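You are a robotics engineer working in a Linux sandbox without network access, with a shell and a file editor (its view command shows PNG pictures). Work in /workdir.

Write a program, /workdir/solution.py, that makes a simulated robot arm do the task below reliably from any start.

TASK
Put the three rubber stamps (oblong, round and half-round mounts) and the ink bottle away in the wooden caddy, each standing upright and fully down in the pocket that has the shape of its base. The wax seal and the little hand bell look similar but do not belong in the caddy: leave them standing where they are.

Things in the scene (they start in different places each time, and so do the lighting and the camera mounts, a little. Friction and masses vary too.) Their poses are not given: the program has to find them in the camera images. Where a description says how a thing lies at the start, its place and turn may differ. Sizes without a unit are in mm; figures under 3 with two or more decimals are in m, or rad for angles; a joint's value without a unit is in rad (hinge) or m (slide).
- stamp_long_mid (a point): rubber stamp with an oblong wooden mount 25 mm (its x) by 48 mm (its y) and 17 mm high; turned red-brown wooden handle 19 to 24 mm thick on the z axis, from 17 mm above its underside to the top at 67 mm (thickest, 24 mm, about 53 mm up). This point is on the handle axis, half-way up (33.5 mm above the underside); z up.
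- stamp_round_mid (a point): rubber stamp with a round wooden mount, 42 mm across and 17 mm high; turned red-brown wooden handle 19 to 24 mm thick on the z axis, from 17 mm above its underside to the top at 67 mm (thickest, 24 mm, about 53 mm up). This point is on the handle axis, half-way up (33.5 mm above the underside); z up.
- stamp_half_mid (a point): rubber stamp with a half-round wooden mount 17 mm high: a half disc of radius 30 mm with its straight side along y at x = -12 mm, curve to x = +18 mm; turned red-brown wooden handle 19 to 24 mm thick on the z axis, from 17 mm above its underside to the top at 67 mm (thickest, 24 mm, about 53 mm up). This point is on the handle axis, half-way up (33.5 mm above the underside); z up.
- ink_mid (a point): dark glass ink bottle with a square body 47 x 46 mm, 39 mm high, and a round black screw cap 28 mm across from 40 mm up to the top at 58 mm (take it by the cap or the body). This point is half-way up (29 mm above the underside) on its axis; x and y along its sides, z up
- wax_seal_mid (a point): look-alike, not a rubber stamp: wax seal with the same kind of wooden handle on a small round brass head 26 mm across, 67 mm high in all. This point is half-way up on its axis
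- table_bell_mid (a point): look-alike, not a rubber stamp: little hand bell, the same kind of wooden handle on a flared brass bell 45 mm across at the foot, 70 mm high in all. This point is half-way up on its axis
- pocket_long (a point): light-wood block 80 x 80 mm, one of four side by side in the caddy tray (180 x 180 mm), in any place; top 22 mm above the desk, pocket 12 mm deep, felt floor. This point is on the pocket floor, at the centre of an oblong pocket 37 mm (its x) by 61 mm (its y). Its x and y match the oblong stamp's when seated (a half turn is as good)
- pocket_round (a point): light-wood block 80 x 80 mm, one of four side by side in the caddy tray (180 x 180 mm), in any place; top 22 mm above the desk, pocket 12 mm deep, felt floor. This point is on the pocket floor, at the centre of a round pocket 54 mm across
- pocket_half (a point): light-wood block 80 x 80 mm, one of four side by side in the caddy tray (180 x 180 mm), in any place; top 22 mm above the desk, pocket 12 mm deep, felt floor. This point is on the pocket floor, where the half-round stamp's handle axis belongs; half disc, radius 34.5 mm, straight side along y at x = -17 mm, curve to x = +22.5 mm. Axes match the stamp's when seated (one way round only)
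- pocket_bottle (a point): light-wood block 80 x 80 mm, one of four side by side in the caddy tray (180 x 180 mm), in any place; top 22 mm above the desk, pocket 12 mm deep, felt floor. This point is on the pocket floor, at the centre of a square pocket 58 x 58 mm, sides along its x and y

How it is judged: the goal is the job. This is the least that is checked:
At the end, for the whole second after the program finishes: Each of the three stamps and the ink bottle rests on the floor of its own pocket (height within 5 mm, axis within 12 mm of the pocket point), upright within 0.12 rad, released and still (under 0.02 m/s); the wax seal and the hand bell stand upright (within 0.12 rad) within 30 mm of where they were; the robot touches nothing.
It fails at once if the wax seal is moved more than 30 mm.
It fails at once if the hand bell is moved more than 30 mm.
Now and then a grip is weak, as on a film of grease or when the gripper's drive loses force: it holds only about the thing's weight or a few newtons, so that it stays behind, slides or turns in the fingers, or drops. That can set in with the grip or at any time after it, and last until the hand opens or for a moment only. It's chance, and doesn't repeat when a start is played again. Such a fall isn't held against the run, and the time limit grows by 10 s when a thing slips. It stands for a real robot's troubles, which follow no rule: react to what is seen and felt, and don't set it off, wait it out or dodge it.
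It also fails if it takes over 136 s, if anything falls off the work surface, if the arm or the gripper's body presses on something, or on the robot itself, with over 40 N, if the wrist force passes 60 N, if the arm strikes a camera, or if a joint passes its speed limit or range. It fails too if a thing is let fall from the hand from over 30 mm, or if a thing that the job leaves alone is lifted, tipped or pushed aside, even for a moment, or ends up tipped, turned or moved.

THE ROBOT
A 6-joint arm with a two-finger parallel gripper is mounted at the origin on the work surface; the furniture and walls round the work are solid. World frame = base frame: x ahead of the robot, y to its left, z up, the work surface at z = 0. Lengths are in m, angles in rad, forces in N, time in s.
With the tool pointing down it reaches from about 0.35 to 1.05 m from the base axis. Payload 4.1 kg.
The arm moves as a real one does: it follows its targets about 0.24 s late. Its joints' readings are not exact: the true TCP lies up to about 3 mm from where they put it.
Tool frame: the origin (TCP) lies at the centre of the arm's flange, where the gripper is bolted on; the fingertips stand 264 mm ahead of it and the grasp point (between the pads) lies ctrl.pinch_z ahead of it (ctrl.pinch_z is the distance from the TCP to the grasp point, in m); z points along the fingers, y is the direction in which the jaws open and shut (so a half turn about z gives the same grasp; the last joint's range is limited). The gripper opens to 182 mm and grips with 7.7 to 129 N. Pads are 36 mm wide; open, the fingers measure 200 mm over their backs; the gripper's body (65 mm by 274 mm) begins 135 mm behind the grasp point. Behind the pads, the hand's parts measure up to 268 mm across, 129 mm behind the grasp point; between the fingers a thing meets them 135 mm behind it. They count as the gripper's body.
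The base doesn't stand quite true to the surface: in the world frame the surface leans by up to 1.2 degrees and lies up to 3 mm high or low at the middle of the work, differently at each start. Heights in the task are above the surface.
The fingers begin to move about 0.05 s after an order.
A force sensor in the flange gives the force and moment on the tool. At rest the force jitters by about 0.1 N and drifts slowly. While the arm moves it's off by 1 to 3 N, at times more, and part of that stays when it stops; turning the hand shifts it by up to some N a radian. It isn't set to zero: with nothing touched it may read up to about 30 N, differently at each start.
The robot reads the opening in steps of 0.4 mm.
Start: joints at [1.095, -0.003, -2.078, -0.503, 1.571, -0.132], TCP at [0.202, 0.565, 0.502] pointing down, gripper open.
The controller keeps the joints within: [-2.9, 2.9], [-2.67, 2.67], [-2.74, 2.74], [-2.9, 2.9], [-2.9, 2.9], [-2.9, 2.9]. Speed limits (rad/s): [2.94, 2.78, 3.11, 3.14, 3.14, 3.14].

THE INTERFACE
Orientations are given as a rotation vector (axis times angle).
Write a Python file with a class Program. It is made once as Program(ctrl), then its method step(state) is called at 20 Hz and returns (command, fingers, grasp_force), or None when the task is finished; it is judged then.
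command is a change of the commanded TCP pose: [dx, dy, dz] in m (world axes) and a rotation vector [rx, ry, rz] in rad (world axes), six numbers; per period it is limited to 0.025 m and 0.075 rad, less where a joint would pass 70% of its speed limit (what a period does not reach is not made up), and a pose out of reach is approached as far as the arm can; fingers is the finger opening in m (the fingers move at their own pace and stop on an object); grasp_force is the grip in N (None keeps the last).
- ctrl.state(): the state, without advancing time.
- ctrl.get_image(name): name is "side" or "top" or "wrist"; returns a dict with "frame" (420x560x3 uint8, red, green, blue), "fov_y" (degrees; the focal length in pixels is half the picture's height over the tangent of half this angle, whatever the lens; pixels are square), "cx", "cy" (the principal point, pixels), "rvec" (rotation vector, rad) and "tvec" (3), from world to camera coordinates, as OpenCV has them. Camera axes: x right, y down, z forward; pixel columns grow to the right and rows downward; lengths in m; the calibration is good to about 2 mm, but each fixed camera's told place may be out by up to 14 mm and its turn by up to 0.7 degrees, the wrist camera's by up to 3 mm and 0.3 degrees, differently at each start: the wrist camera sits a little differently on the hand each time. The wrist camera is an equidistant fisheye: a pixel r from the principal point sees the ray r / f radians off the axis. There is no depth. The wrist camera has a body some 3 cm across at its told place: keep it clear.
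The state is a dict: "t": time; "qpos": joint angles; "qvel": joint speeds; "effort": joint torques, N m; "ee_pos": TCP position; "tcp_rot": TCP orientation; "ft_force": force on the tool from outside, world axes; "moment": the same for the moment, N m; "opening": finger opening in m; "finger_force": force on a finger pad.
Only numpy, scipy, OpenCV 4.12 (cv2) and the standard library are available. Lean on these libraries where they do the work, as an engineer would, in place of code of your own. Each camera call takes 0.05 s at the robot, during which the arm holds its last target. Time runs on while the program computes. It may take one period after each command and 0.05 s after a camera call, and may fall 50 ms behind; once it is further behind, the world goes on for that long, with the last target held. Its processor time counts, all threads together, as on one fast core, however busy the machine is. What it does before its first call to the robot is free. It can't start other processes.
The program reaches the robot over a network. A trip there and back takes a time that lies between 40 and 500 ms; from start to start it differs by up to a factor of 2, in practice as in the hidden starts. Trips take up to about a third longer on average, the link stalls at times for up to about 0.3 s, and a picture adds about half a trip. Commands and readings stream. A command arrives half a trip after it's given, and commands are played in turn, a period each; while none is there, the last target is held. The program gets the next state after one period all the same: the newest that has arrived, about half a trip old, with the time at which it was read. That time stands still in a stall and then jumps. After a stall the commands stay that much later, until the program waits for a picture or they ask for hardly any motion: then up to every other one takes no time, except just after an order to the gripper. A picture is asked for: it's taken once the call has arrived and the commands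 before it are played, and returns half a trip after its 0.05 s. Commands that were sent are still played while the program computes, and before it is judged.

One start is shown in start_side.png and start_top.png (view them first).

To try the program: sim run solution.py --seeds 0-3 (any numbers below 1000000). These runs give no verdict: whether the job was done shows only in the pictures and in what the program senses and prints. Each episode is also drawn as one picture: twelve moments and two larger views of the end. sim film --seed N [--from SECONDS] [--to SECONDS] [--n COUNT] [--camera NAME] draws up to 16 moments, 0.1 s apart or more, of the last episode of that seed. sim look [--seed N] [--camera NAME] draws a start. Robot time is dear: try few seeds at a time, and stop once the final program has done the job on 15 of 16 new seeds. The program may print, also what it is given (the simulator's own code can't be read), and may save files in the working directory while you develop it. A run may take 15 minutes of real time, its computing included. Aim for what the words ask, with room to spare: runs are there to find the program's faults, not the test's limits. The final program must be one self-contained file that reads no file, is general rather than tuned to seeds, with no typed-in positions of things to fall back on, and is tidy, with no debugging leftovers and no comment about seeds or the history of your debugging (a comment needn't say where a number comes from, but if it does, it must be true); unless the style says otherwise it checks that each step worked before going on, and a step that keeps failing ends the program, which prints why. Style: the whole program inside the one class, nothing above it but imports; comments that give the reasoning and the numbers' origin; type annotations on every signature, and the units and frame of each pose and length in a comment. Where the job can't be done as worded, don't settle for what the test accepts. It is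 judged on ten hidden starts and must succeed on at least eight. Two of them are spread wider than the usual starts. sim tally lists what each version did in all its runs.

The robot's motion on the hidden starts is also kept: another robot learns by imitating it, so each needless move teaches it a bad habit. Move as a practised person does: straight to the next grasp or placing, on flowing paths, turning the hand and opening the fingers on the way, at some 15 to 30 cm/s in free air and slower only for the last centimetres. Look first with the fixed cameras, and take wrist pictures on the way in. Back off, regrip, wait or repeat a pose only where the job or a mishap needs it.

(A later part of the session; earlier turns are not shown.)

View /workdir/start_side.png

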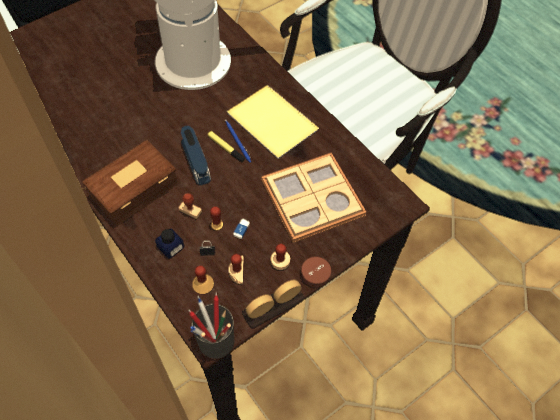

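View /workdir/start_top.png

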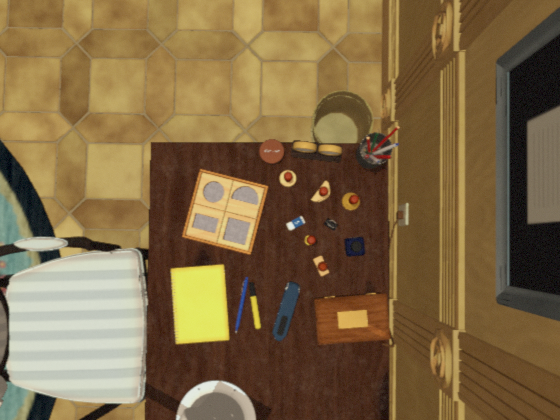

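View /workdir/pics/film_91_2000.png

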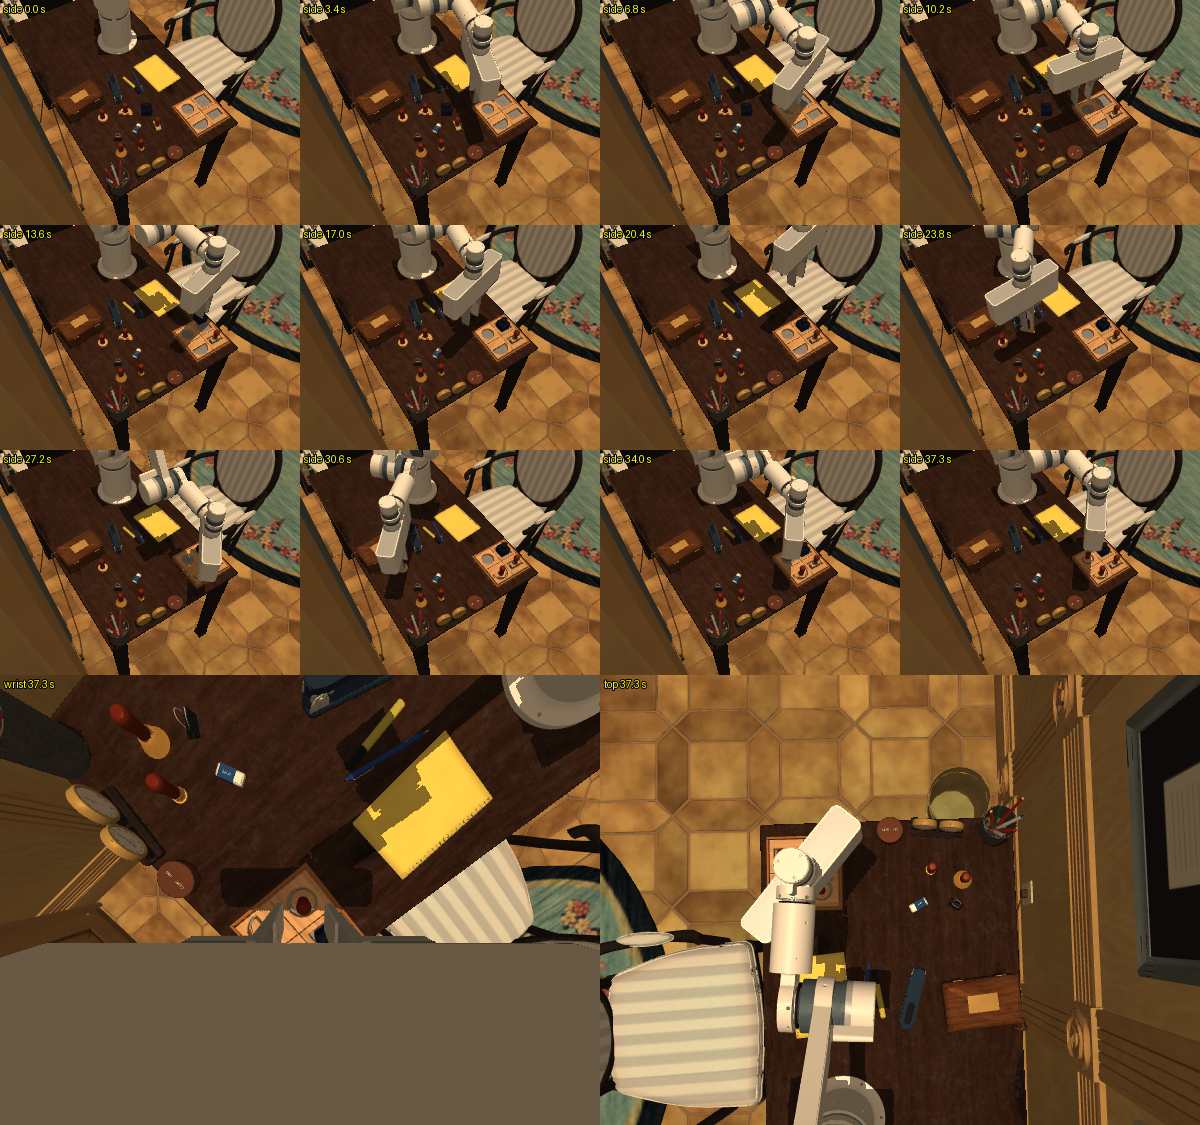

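```bash
cd /workdir && awk 'length>120' solution.py | wc -l; cp solution.py sol_final_b.py; sim run solution.py --seeds 3000-3007
```

```text
0
seed 3000: ran (33.79 s, 0.18 s of it while the program computed)
  peaks (forces smoothed over 0.04 s; joint_speed as a share of its limit): {'wrist_N': 12.52, 'joint_speed': 0.31}
  printed:
    All four things are in their pockets.
seed 3001: ran (33.69 s, 0.18 s of it while the program computed)
  peaks (forces smoothed over 0.04 s; joint_speed as a share of its limit): {'wrist_N': 25.72, 'joint_speed': 0.43}
  printed:
    All four things are in their pockets.
seed 3002: ran (36.89 s, 0.18 s of it while the program computed)
  peaks (forces smoothed over 0.04 s; joint_speed as a share of its limit): {'wrist_N': 9.21, 'joint_speed': 0.43}
  printed:
    21.3 s: the half-round stamp is gripped too weakly.
    All four things are in their pockets.
seed 3003: ran (31.57 s, 0.18 s of it while the program computed)
  peaks (forces smoothed over 0.04 s; joint_speed as a share of its limit): {'wrist_N': 6.94, 'joint_speed': 0.4}
  printed:
    All four things are in their pockets.
seed 3004: ran (30.89 s, 0.17 s of it while the program computed)
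  peaks (forces smoothed over 0.04 s; joint_speed as a share of its limit): {'wrist_N': 9.18, 'joint_speed': 0.38}
  printed:
    All four things are in their pockets.
seed 3005: ran (35.68 s, 0.17 s of it while the program computed)
  peaks (forces smoothed over 0.04 s; joint_speed as a share of its limit): {'wrist_N': 10.78, 'joint_speed': 0.4}
  printed:
    5.5 s: the half-round stamp is gripped too weakly.
    All four things are in their pockets.
seed 3006: ran (35.49 s, 0.17 s of it while the program computed)
  peaks (forces smoothed over 0.04 s; joint_speed as a share of its limit): {'wrist_N': 10.12, 'joint_speed': 0.42}
  printed:
    All four things are in their pockets.
seed 3007: ran (31.67 s, 0.18 s of it while the program computed)
  peaks (forces smoothed over 0.04 s; joint_speed as a share of its limit): {'wrist_N': 7.59, 'joint_speed': 0.42}
  printed:
    All four things are in their pockets.
seed 3000 drawn, picture: /workdir/pics/film_99_3000.png
seed 3001 drawn, picture: /workdir/pics/film_99_3001.png
seed 3002 drawn, picture: /workdir/pics/film_99_3002.png
seed 3003 drawn, picture: /workdir/pics/film_99_3003.png
seed 3004 drawn, picture: /workdir/pics/film_99_3004.png
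seed 3005 drawn, picture: /workdir/pics/film_99_3005.png
seed 3006 drawn, picture: /workdir/pics/film_99_3006.png
seed 3007 drawn, picture: /workdir/pics/film_99_3007.png
8 run
```

```bash
cd /workdir && sim run solution.py --seeds 3008-3015
```

```text
seed 3008: ran (31.95 s, 0.17 s of it while the program computed)
  peaks (forces smoothed over 0.04 s; joint_speed as a share of its limit): {'wrist_N': 8.96, 'joint_speed': 0.38}
  printed:
    All four things are in their pockets.
seed 3009: ran (33.39 s, 0.2 s of it while the program computed)
  peaks (forces smoothed over 0.04 s; joint_speed as a share of its limit): {'wrist_N': 7.58, 'joint_speed': 0.35}
  printed:
    All four things are in their pockets.
seed 3010: ran (39.44 s, 0.17 s of it while the program computed)
  peaks (forces smoothed over 0.04 s; joint_speed as a share of its limit): {'wrist_N': 21.31, 'joint_speed': 0.43}
  printed:
    31.0 s: the ink bottle slipped out of the fingers.
    All four things are in their pockets.
seed 3011: ran (34.32 s, 0.19 s of it while the program computed)
  peaks (forces smoothed over 0.04 s; joint_speed as a share of its limit): {'wrist_N': 9.88, 'joint_speed': 0.39}
  printed:
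    All four things are in their pockets.
seed 3012: ran (33.6 s, 0.16 s of it while the program computed)
  peaks (forces smoothed over 0.04 s; joint_speed as a share of its limit): {'wrist_N': 11.55, 'joint_speed': 0.31}
  printed:
    26.0 s: the half-round stamp is gripped too weakly.
    All four things are in their pockets.
seed 3013: ran (31.67 s, 0.14 s of it while the program computed)
  peaks (forces smoothed over 0.04 s; joint_speed as a share of its limit): {'wrist_N': 11.74, 'joint_speed': 0.36}
  printed:
    All four things are in their pockets.
seed 3014: ran (32.67 s, 0.17 s of it while the program computed)
  peaks (forces smoothed over 0.04 s; joint_speed as a share of its limit): {'wrist_N': 7.65, 'joint_speed': 0.39}
  printed:
    All four things are in their pockets.
seed 3015: ran (32.12 s, 0.19 s of it while the program computed)
  peaks (forces smoothed over 0.04 s; joint_speed as a share of its limit): {'wrist_N': 9.02, 'joint_speed': 0.44}
  printed:
    All four things are in their pockets.
seed 3008 drawn, picture: /workdir/pics/film_107_3008.png
seed 3009 drawn, picture: /workdir/pics/film_107_3009.png
seed 3010 drawn, picture: /workdir/pics/film_107_3010.png
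seed 3011 drawn, picture: /workdir/pics/film_107_3011.png
seed 3012 drawn, picture: /workdir/pics/film_107_3012.png
seed 3013 drawn, picture: /workdir/pics/film_107_3013.png
seed 3014 drawn, picture: /workdir/pics/film_107_3014.png
seed 3015 drawn, picture: /workdir/pics/film_107_3015.png
8 run
```

```bash
cd /workdir && sim film --seed 3000 --from 0 --to 40 --n 2 --camera side && python3 -c "
import cv2,glob,os
f=max(glob.glob('pics/part_*_3000.png'),key=os.path.getmtime);print(f,cv2.imread(f).shape)"; sim tally | tail -30
```

```text
picture: /workdir/pics/part_7_3000.png
pics/part_7_3000.png (450, 1200, 3)
versions 1-13: 63 runs
version 14, dev.py: 1 runs, on seeds 34; peak wrist force 0 N, highest fall 0 mm, largest shift of a thing to be left alone 0 mm
version 15, dev.py: 1 runs, on seeds 35; peak wrist force 21 N, highest fall 34 mm, largest shift of a thing to be left alone 0 mm
version 16, dev.py: 1 runs, on seeds 36; peak wrist force 41 N, highest fall 0 mm, largest shift of a thing to be left alone 0 mm
version 17, dev.py: 8 runs, on seeds 34,38-44; peak wrist force 17 N, highest fall 6 mm, largest shift of a thing to be left alone 0 mm
version 18, solution.py: 4 runs, on seeds 1000-1003; peak wrist force 11 N, highest fall 4 mm, largest shift of a thing to be left alone 0 mm
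version 19, dev.py: 1 runs, on seeds 1003; peak wrist force 11 N, highest fall 1 mm, largest shift of a thing to be left alone 0 mm
version 20, solution.py: 8 runs, on seeds 2000-2007; peak wrist force 14 N, highest fall 2 mm, largest shift of a thing to be left alone 0 mm
version 21, dev.py: 1 runs, on seeds 2000; peak wrist force 2 N, highest fall 0 mm, largest shift of a thing to be left alone 0 mm
version 22, solution.py: 1 runs, on seeds 2000; peak wrist force 33 N, highest fall 0 mm, largest shift of a thing to be left alone 0 mm
version 23, dev.py: 1 runs, on seeds 2000; peak wrist force 8 N, highest fall 0 mm, largest shift of a thing to be left alone 0 mm
version 24, dev.py: 1 runs, on seeds 2000; peak wrist force 8 N, highest fall 1 mm, largest shift of a thing to be left alone 0 mm
version 25, solution.py as it stands: 16 runs, on seeds 3000-3015; peak wrist force 26 N, highest fall 1 mm, largest shift of a thing to be left alone 0 mm
```

```bash
cd /workdir && for s in $(seq 3001 3015); do sim film --seed $s --from 0 --to 45 --n 2 --camera side >/dev/null; done; python3 - <<'E'
import cv2,glob,os,numpy as np
T=[]
for s in range(3000,3016):
    f=max(glob.glob('pics/part_*_%d.png'%s),key=os.path.getmtime);im=cv2.imread(f)[:,600:]
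    c=cv2.resize(im[130:410,170:510],None,fx=1.4,fy=1.4,interpolation=cv2.INTER_CUBIC);cv2.putText(c,str(s),(5,20),0,.7,(0,255,0),2);T.append(c)
for k in range(2):
    cv2.imwrite('end%d.png'%k,np.vstack([np.hstack(T[8*k+i:8*k+i+4]) for i in (0,4)]))
E
```

View /workdir/end0.png

View /workdir/end1.png

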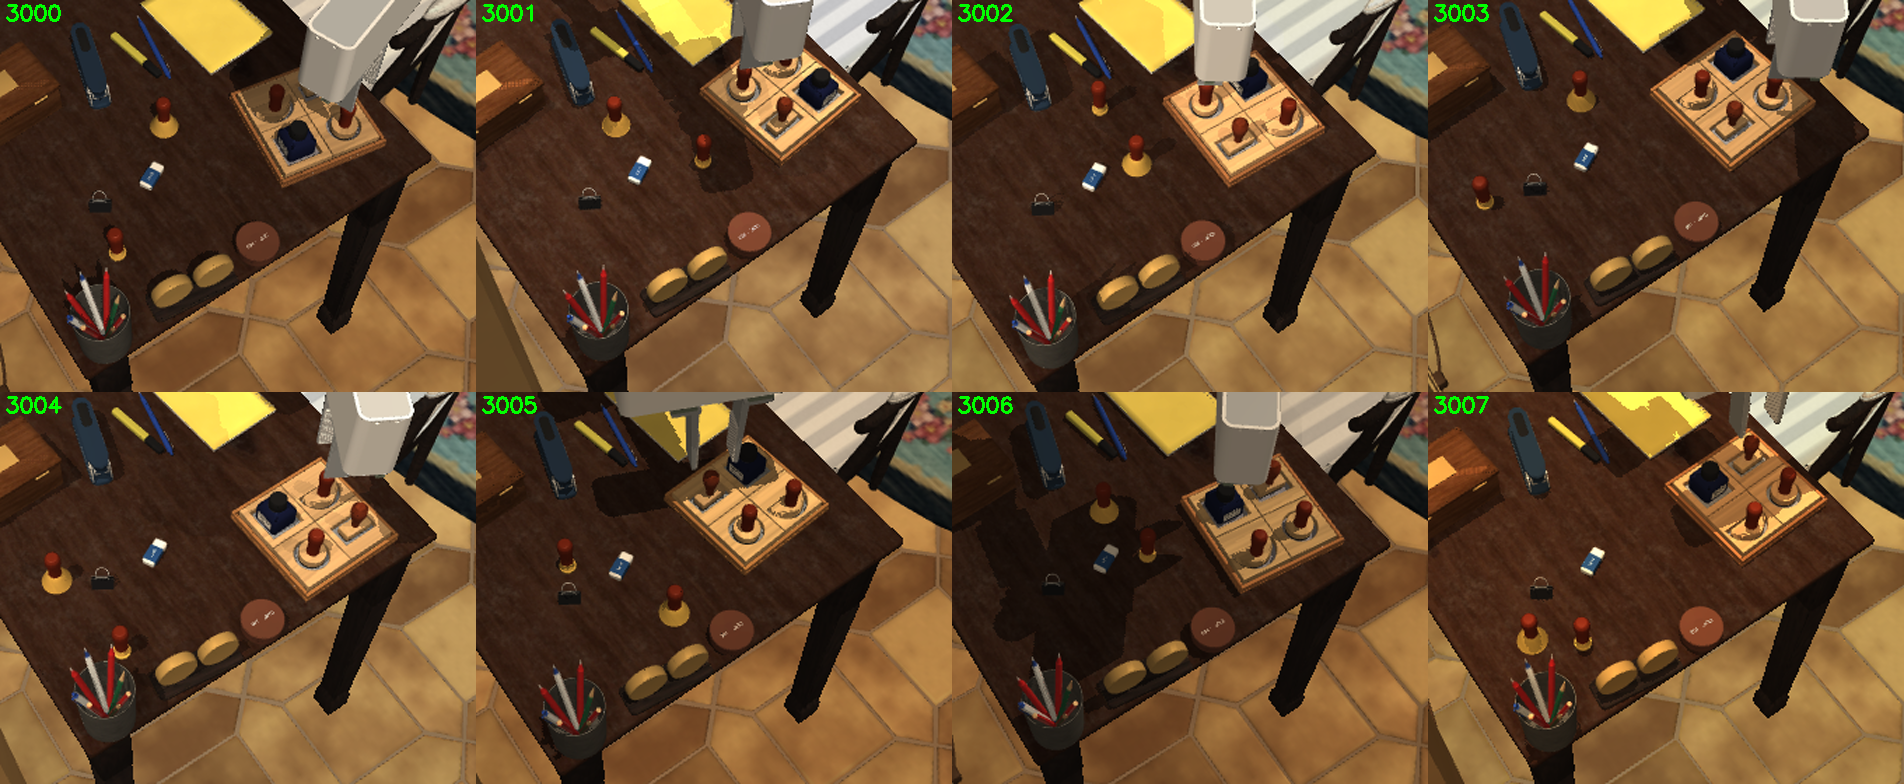

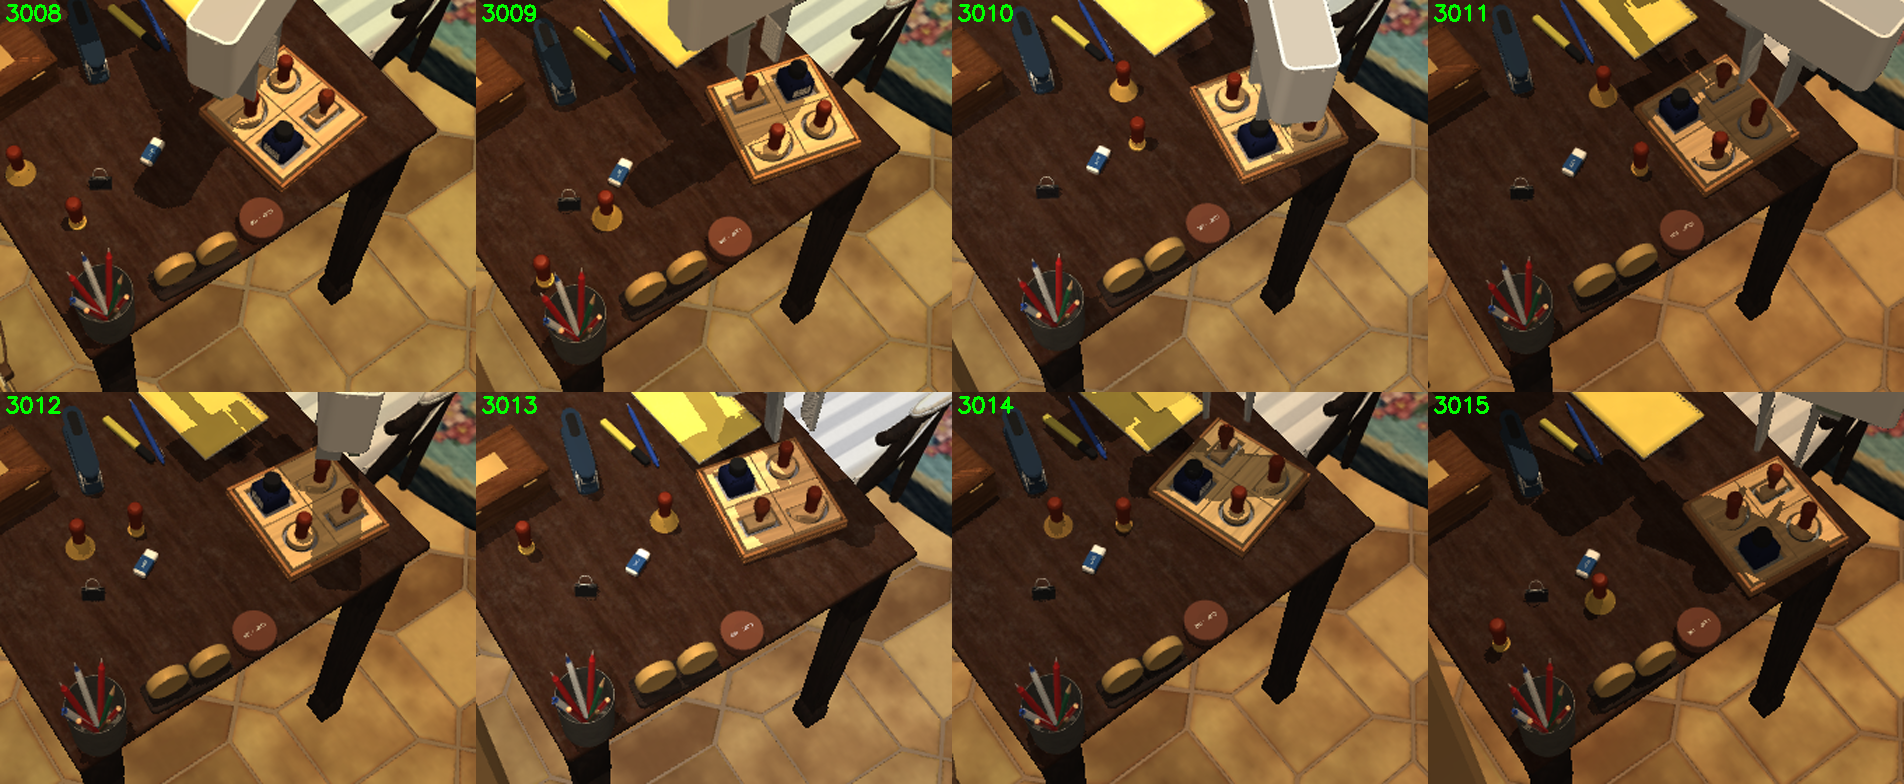

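```bash
cd /workdir && sim film --seed 3010 --from 29.5 --to 39.4 --n 12 --camera side && cp $(ls -t pics/part_*_3010.png | head -1) slip.png; python3 - <<'E'
import cv2,numpy as np
T=[cv2.resize(cv2.imread(f)[675:675+290,150:450],None,fx=2,fy=2,interpolation=cv2.INTER_CUBIC) for f in ('pics/film_99_3000.png','pics/film_107_3010.png')]
cv2.imwrite('o.png',np.hstack(T))
E
cmp solution.py sol_final_b.py && python3 - <<'E'
import ast
t=ast.parse(open('/workdir/solution.py').read())
print([type(n).__name__ for n in t.body])
for n in ast.walk(t):
    if isinstance(n,ast.FunctionDef):
        bad=[a.arg for a in n.args.args if a.annotation is None and a.arg!='self']
        if bad or n.returns is None: print(n.name,bad)
E
grep -n -i "seed\|debug\|open(" solution.py
```

View /workdir/o.png

View /workdir/slip.png

```text
picture: /workdir/pics/part_23_3010.png
['ImportFrom', 'ImportFrom', 'ImportFrom', 'ImportFrom', 'Import', 'Import', 'ImportFrom', 'ImportFrom', 'ImportFrom', 'ImportFrom', 'ClassDef']
```

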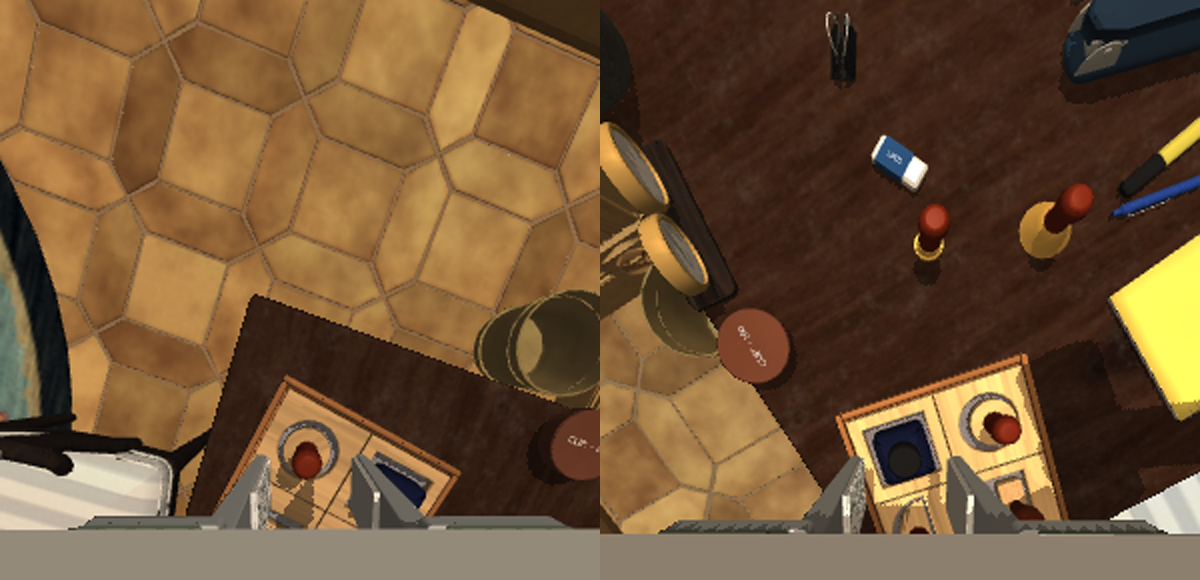

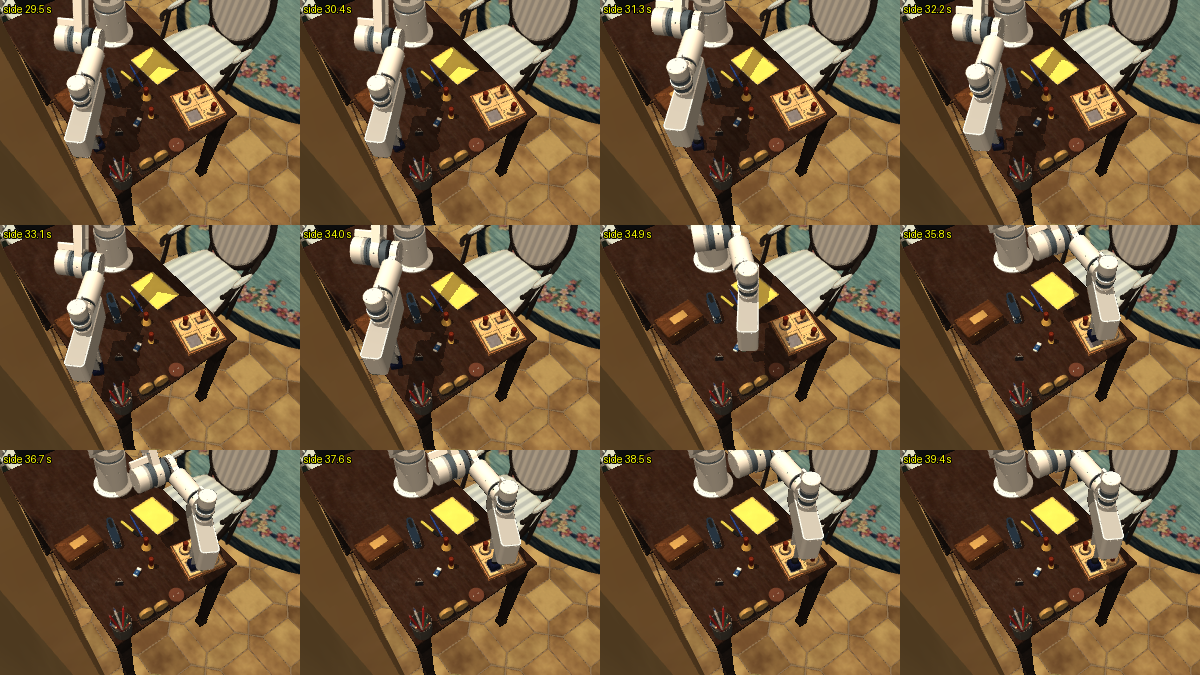

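```bash
cd /workdir && sim film --seed 3000 --from 27.5 --to 29 --n 2 --camera side && cp $(ls -t pics/part_*_3000.png | head -1) o.png
```

View /workdir/o.png

```text
picture: /workdir/pics/part_24_3000.png
```

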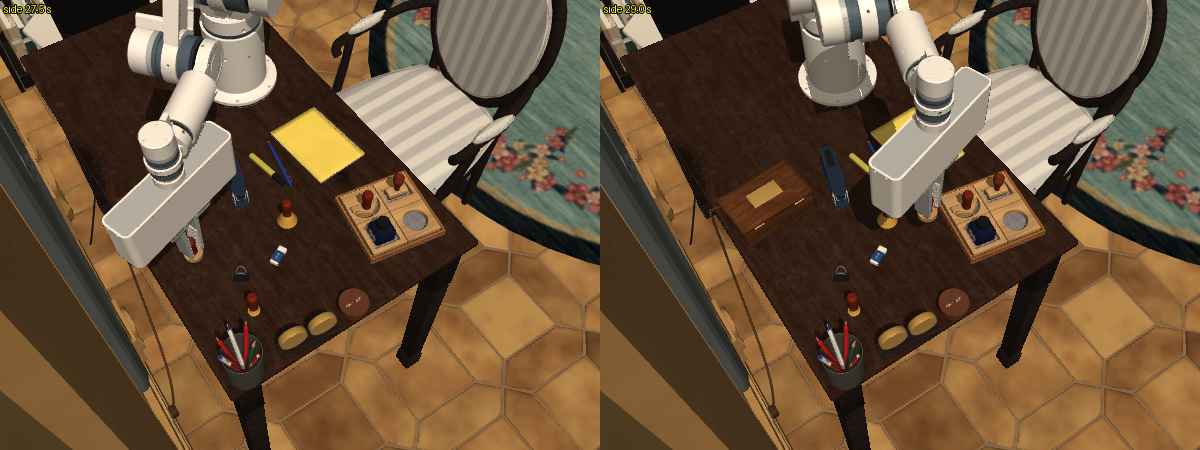

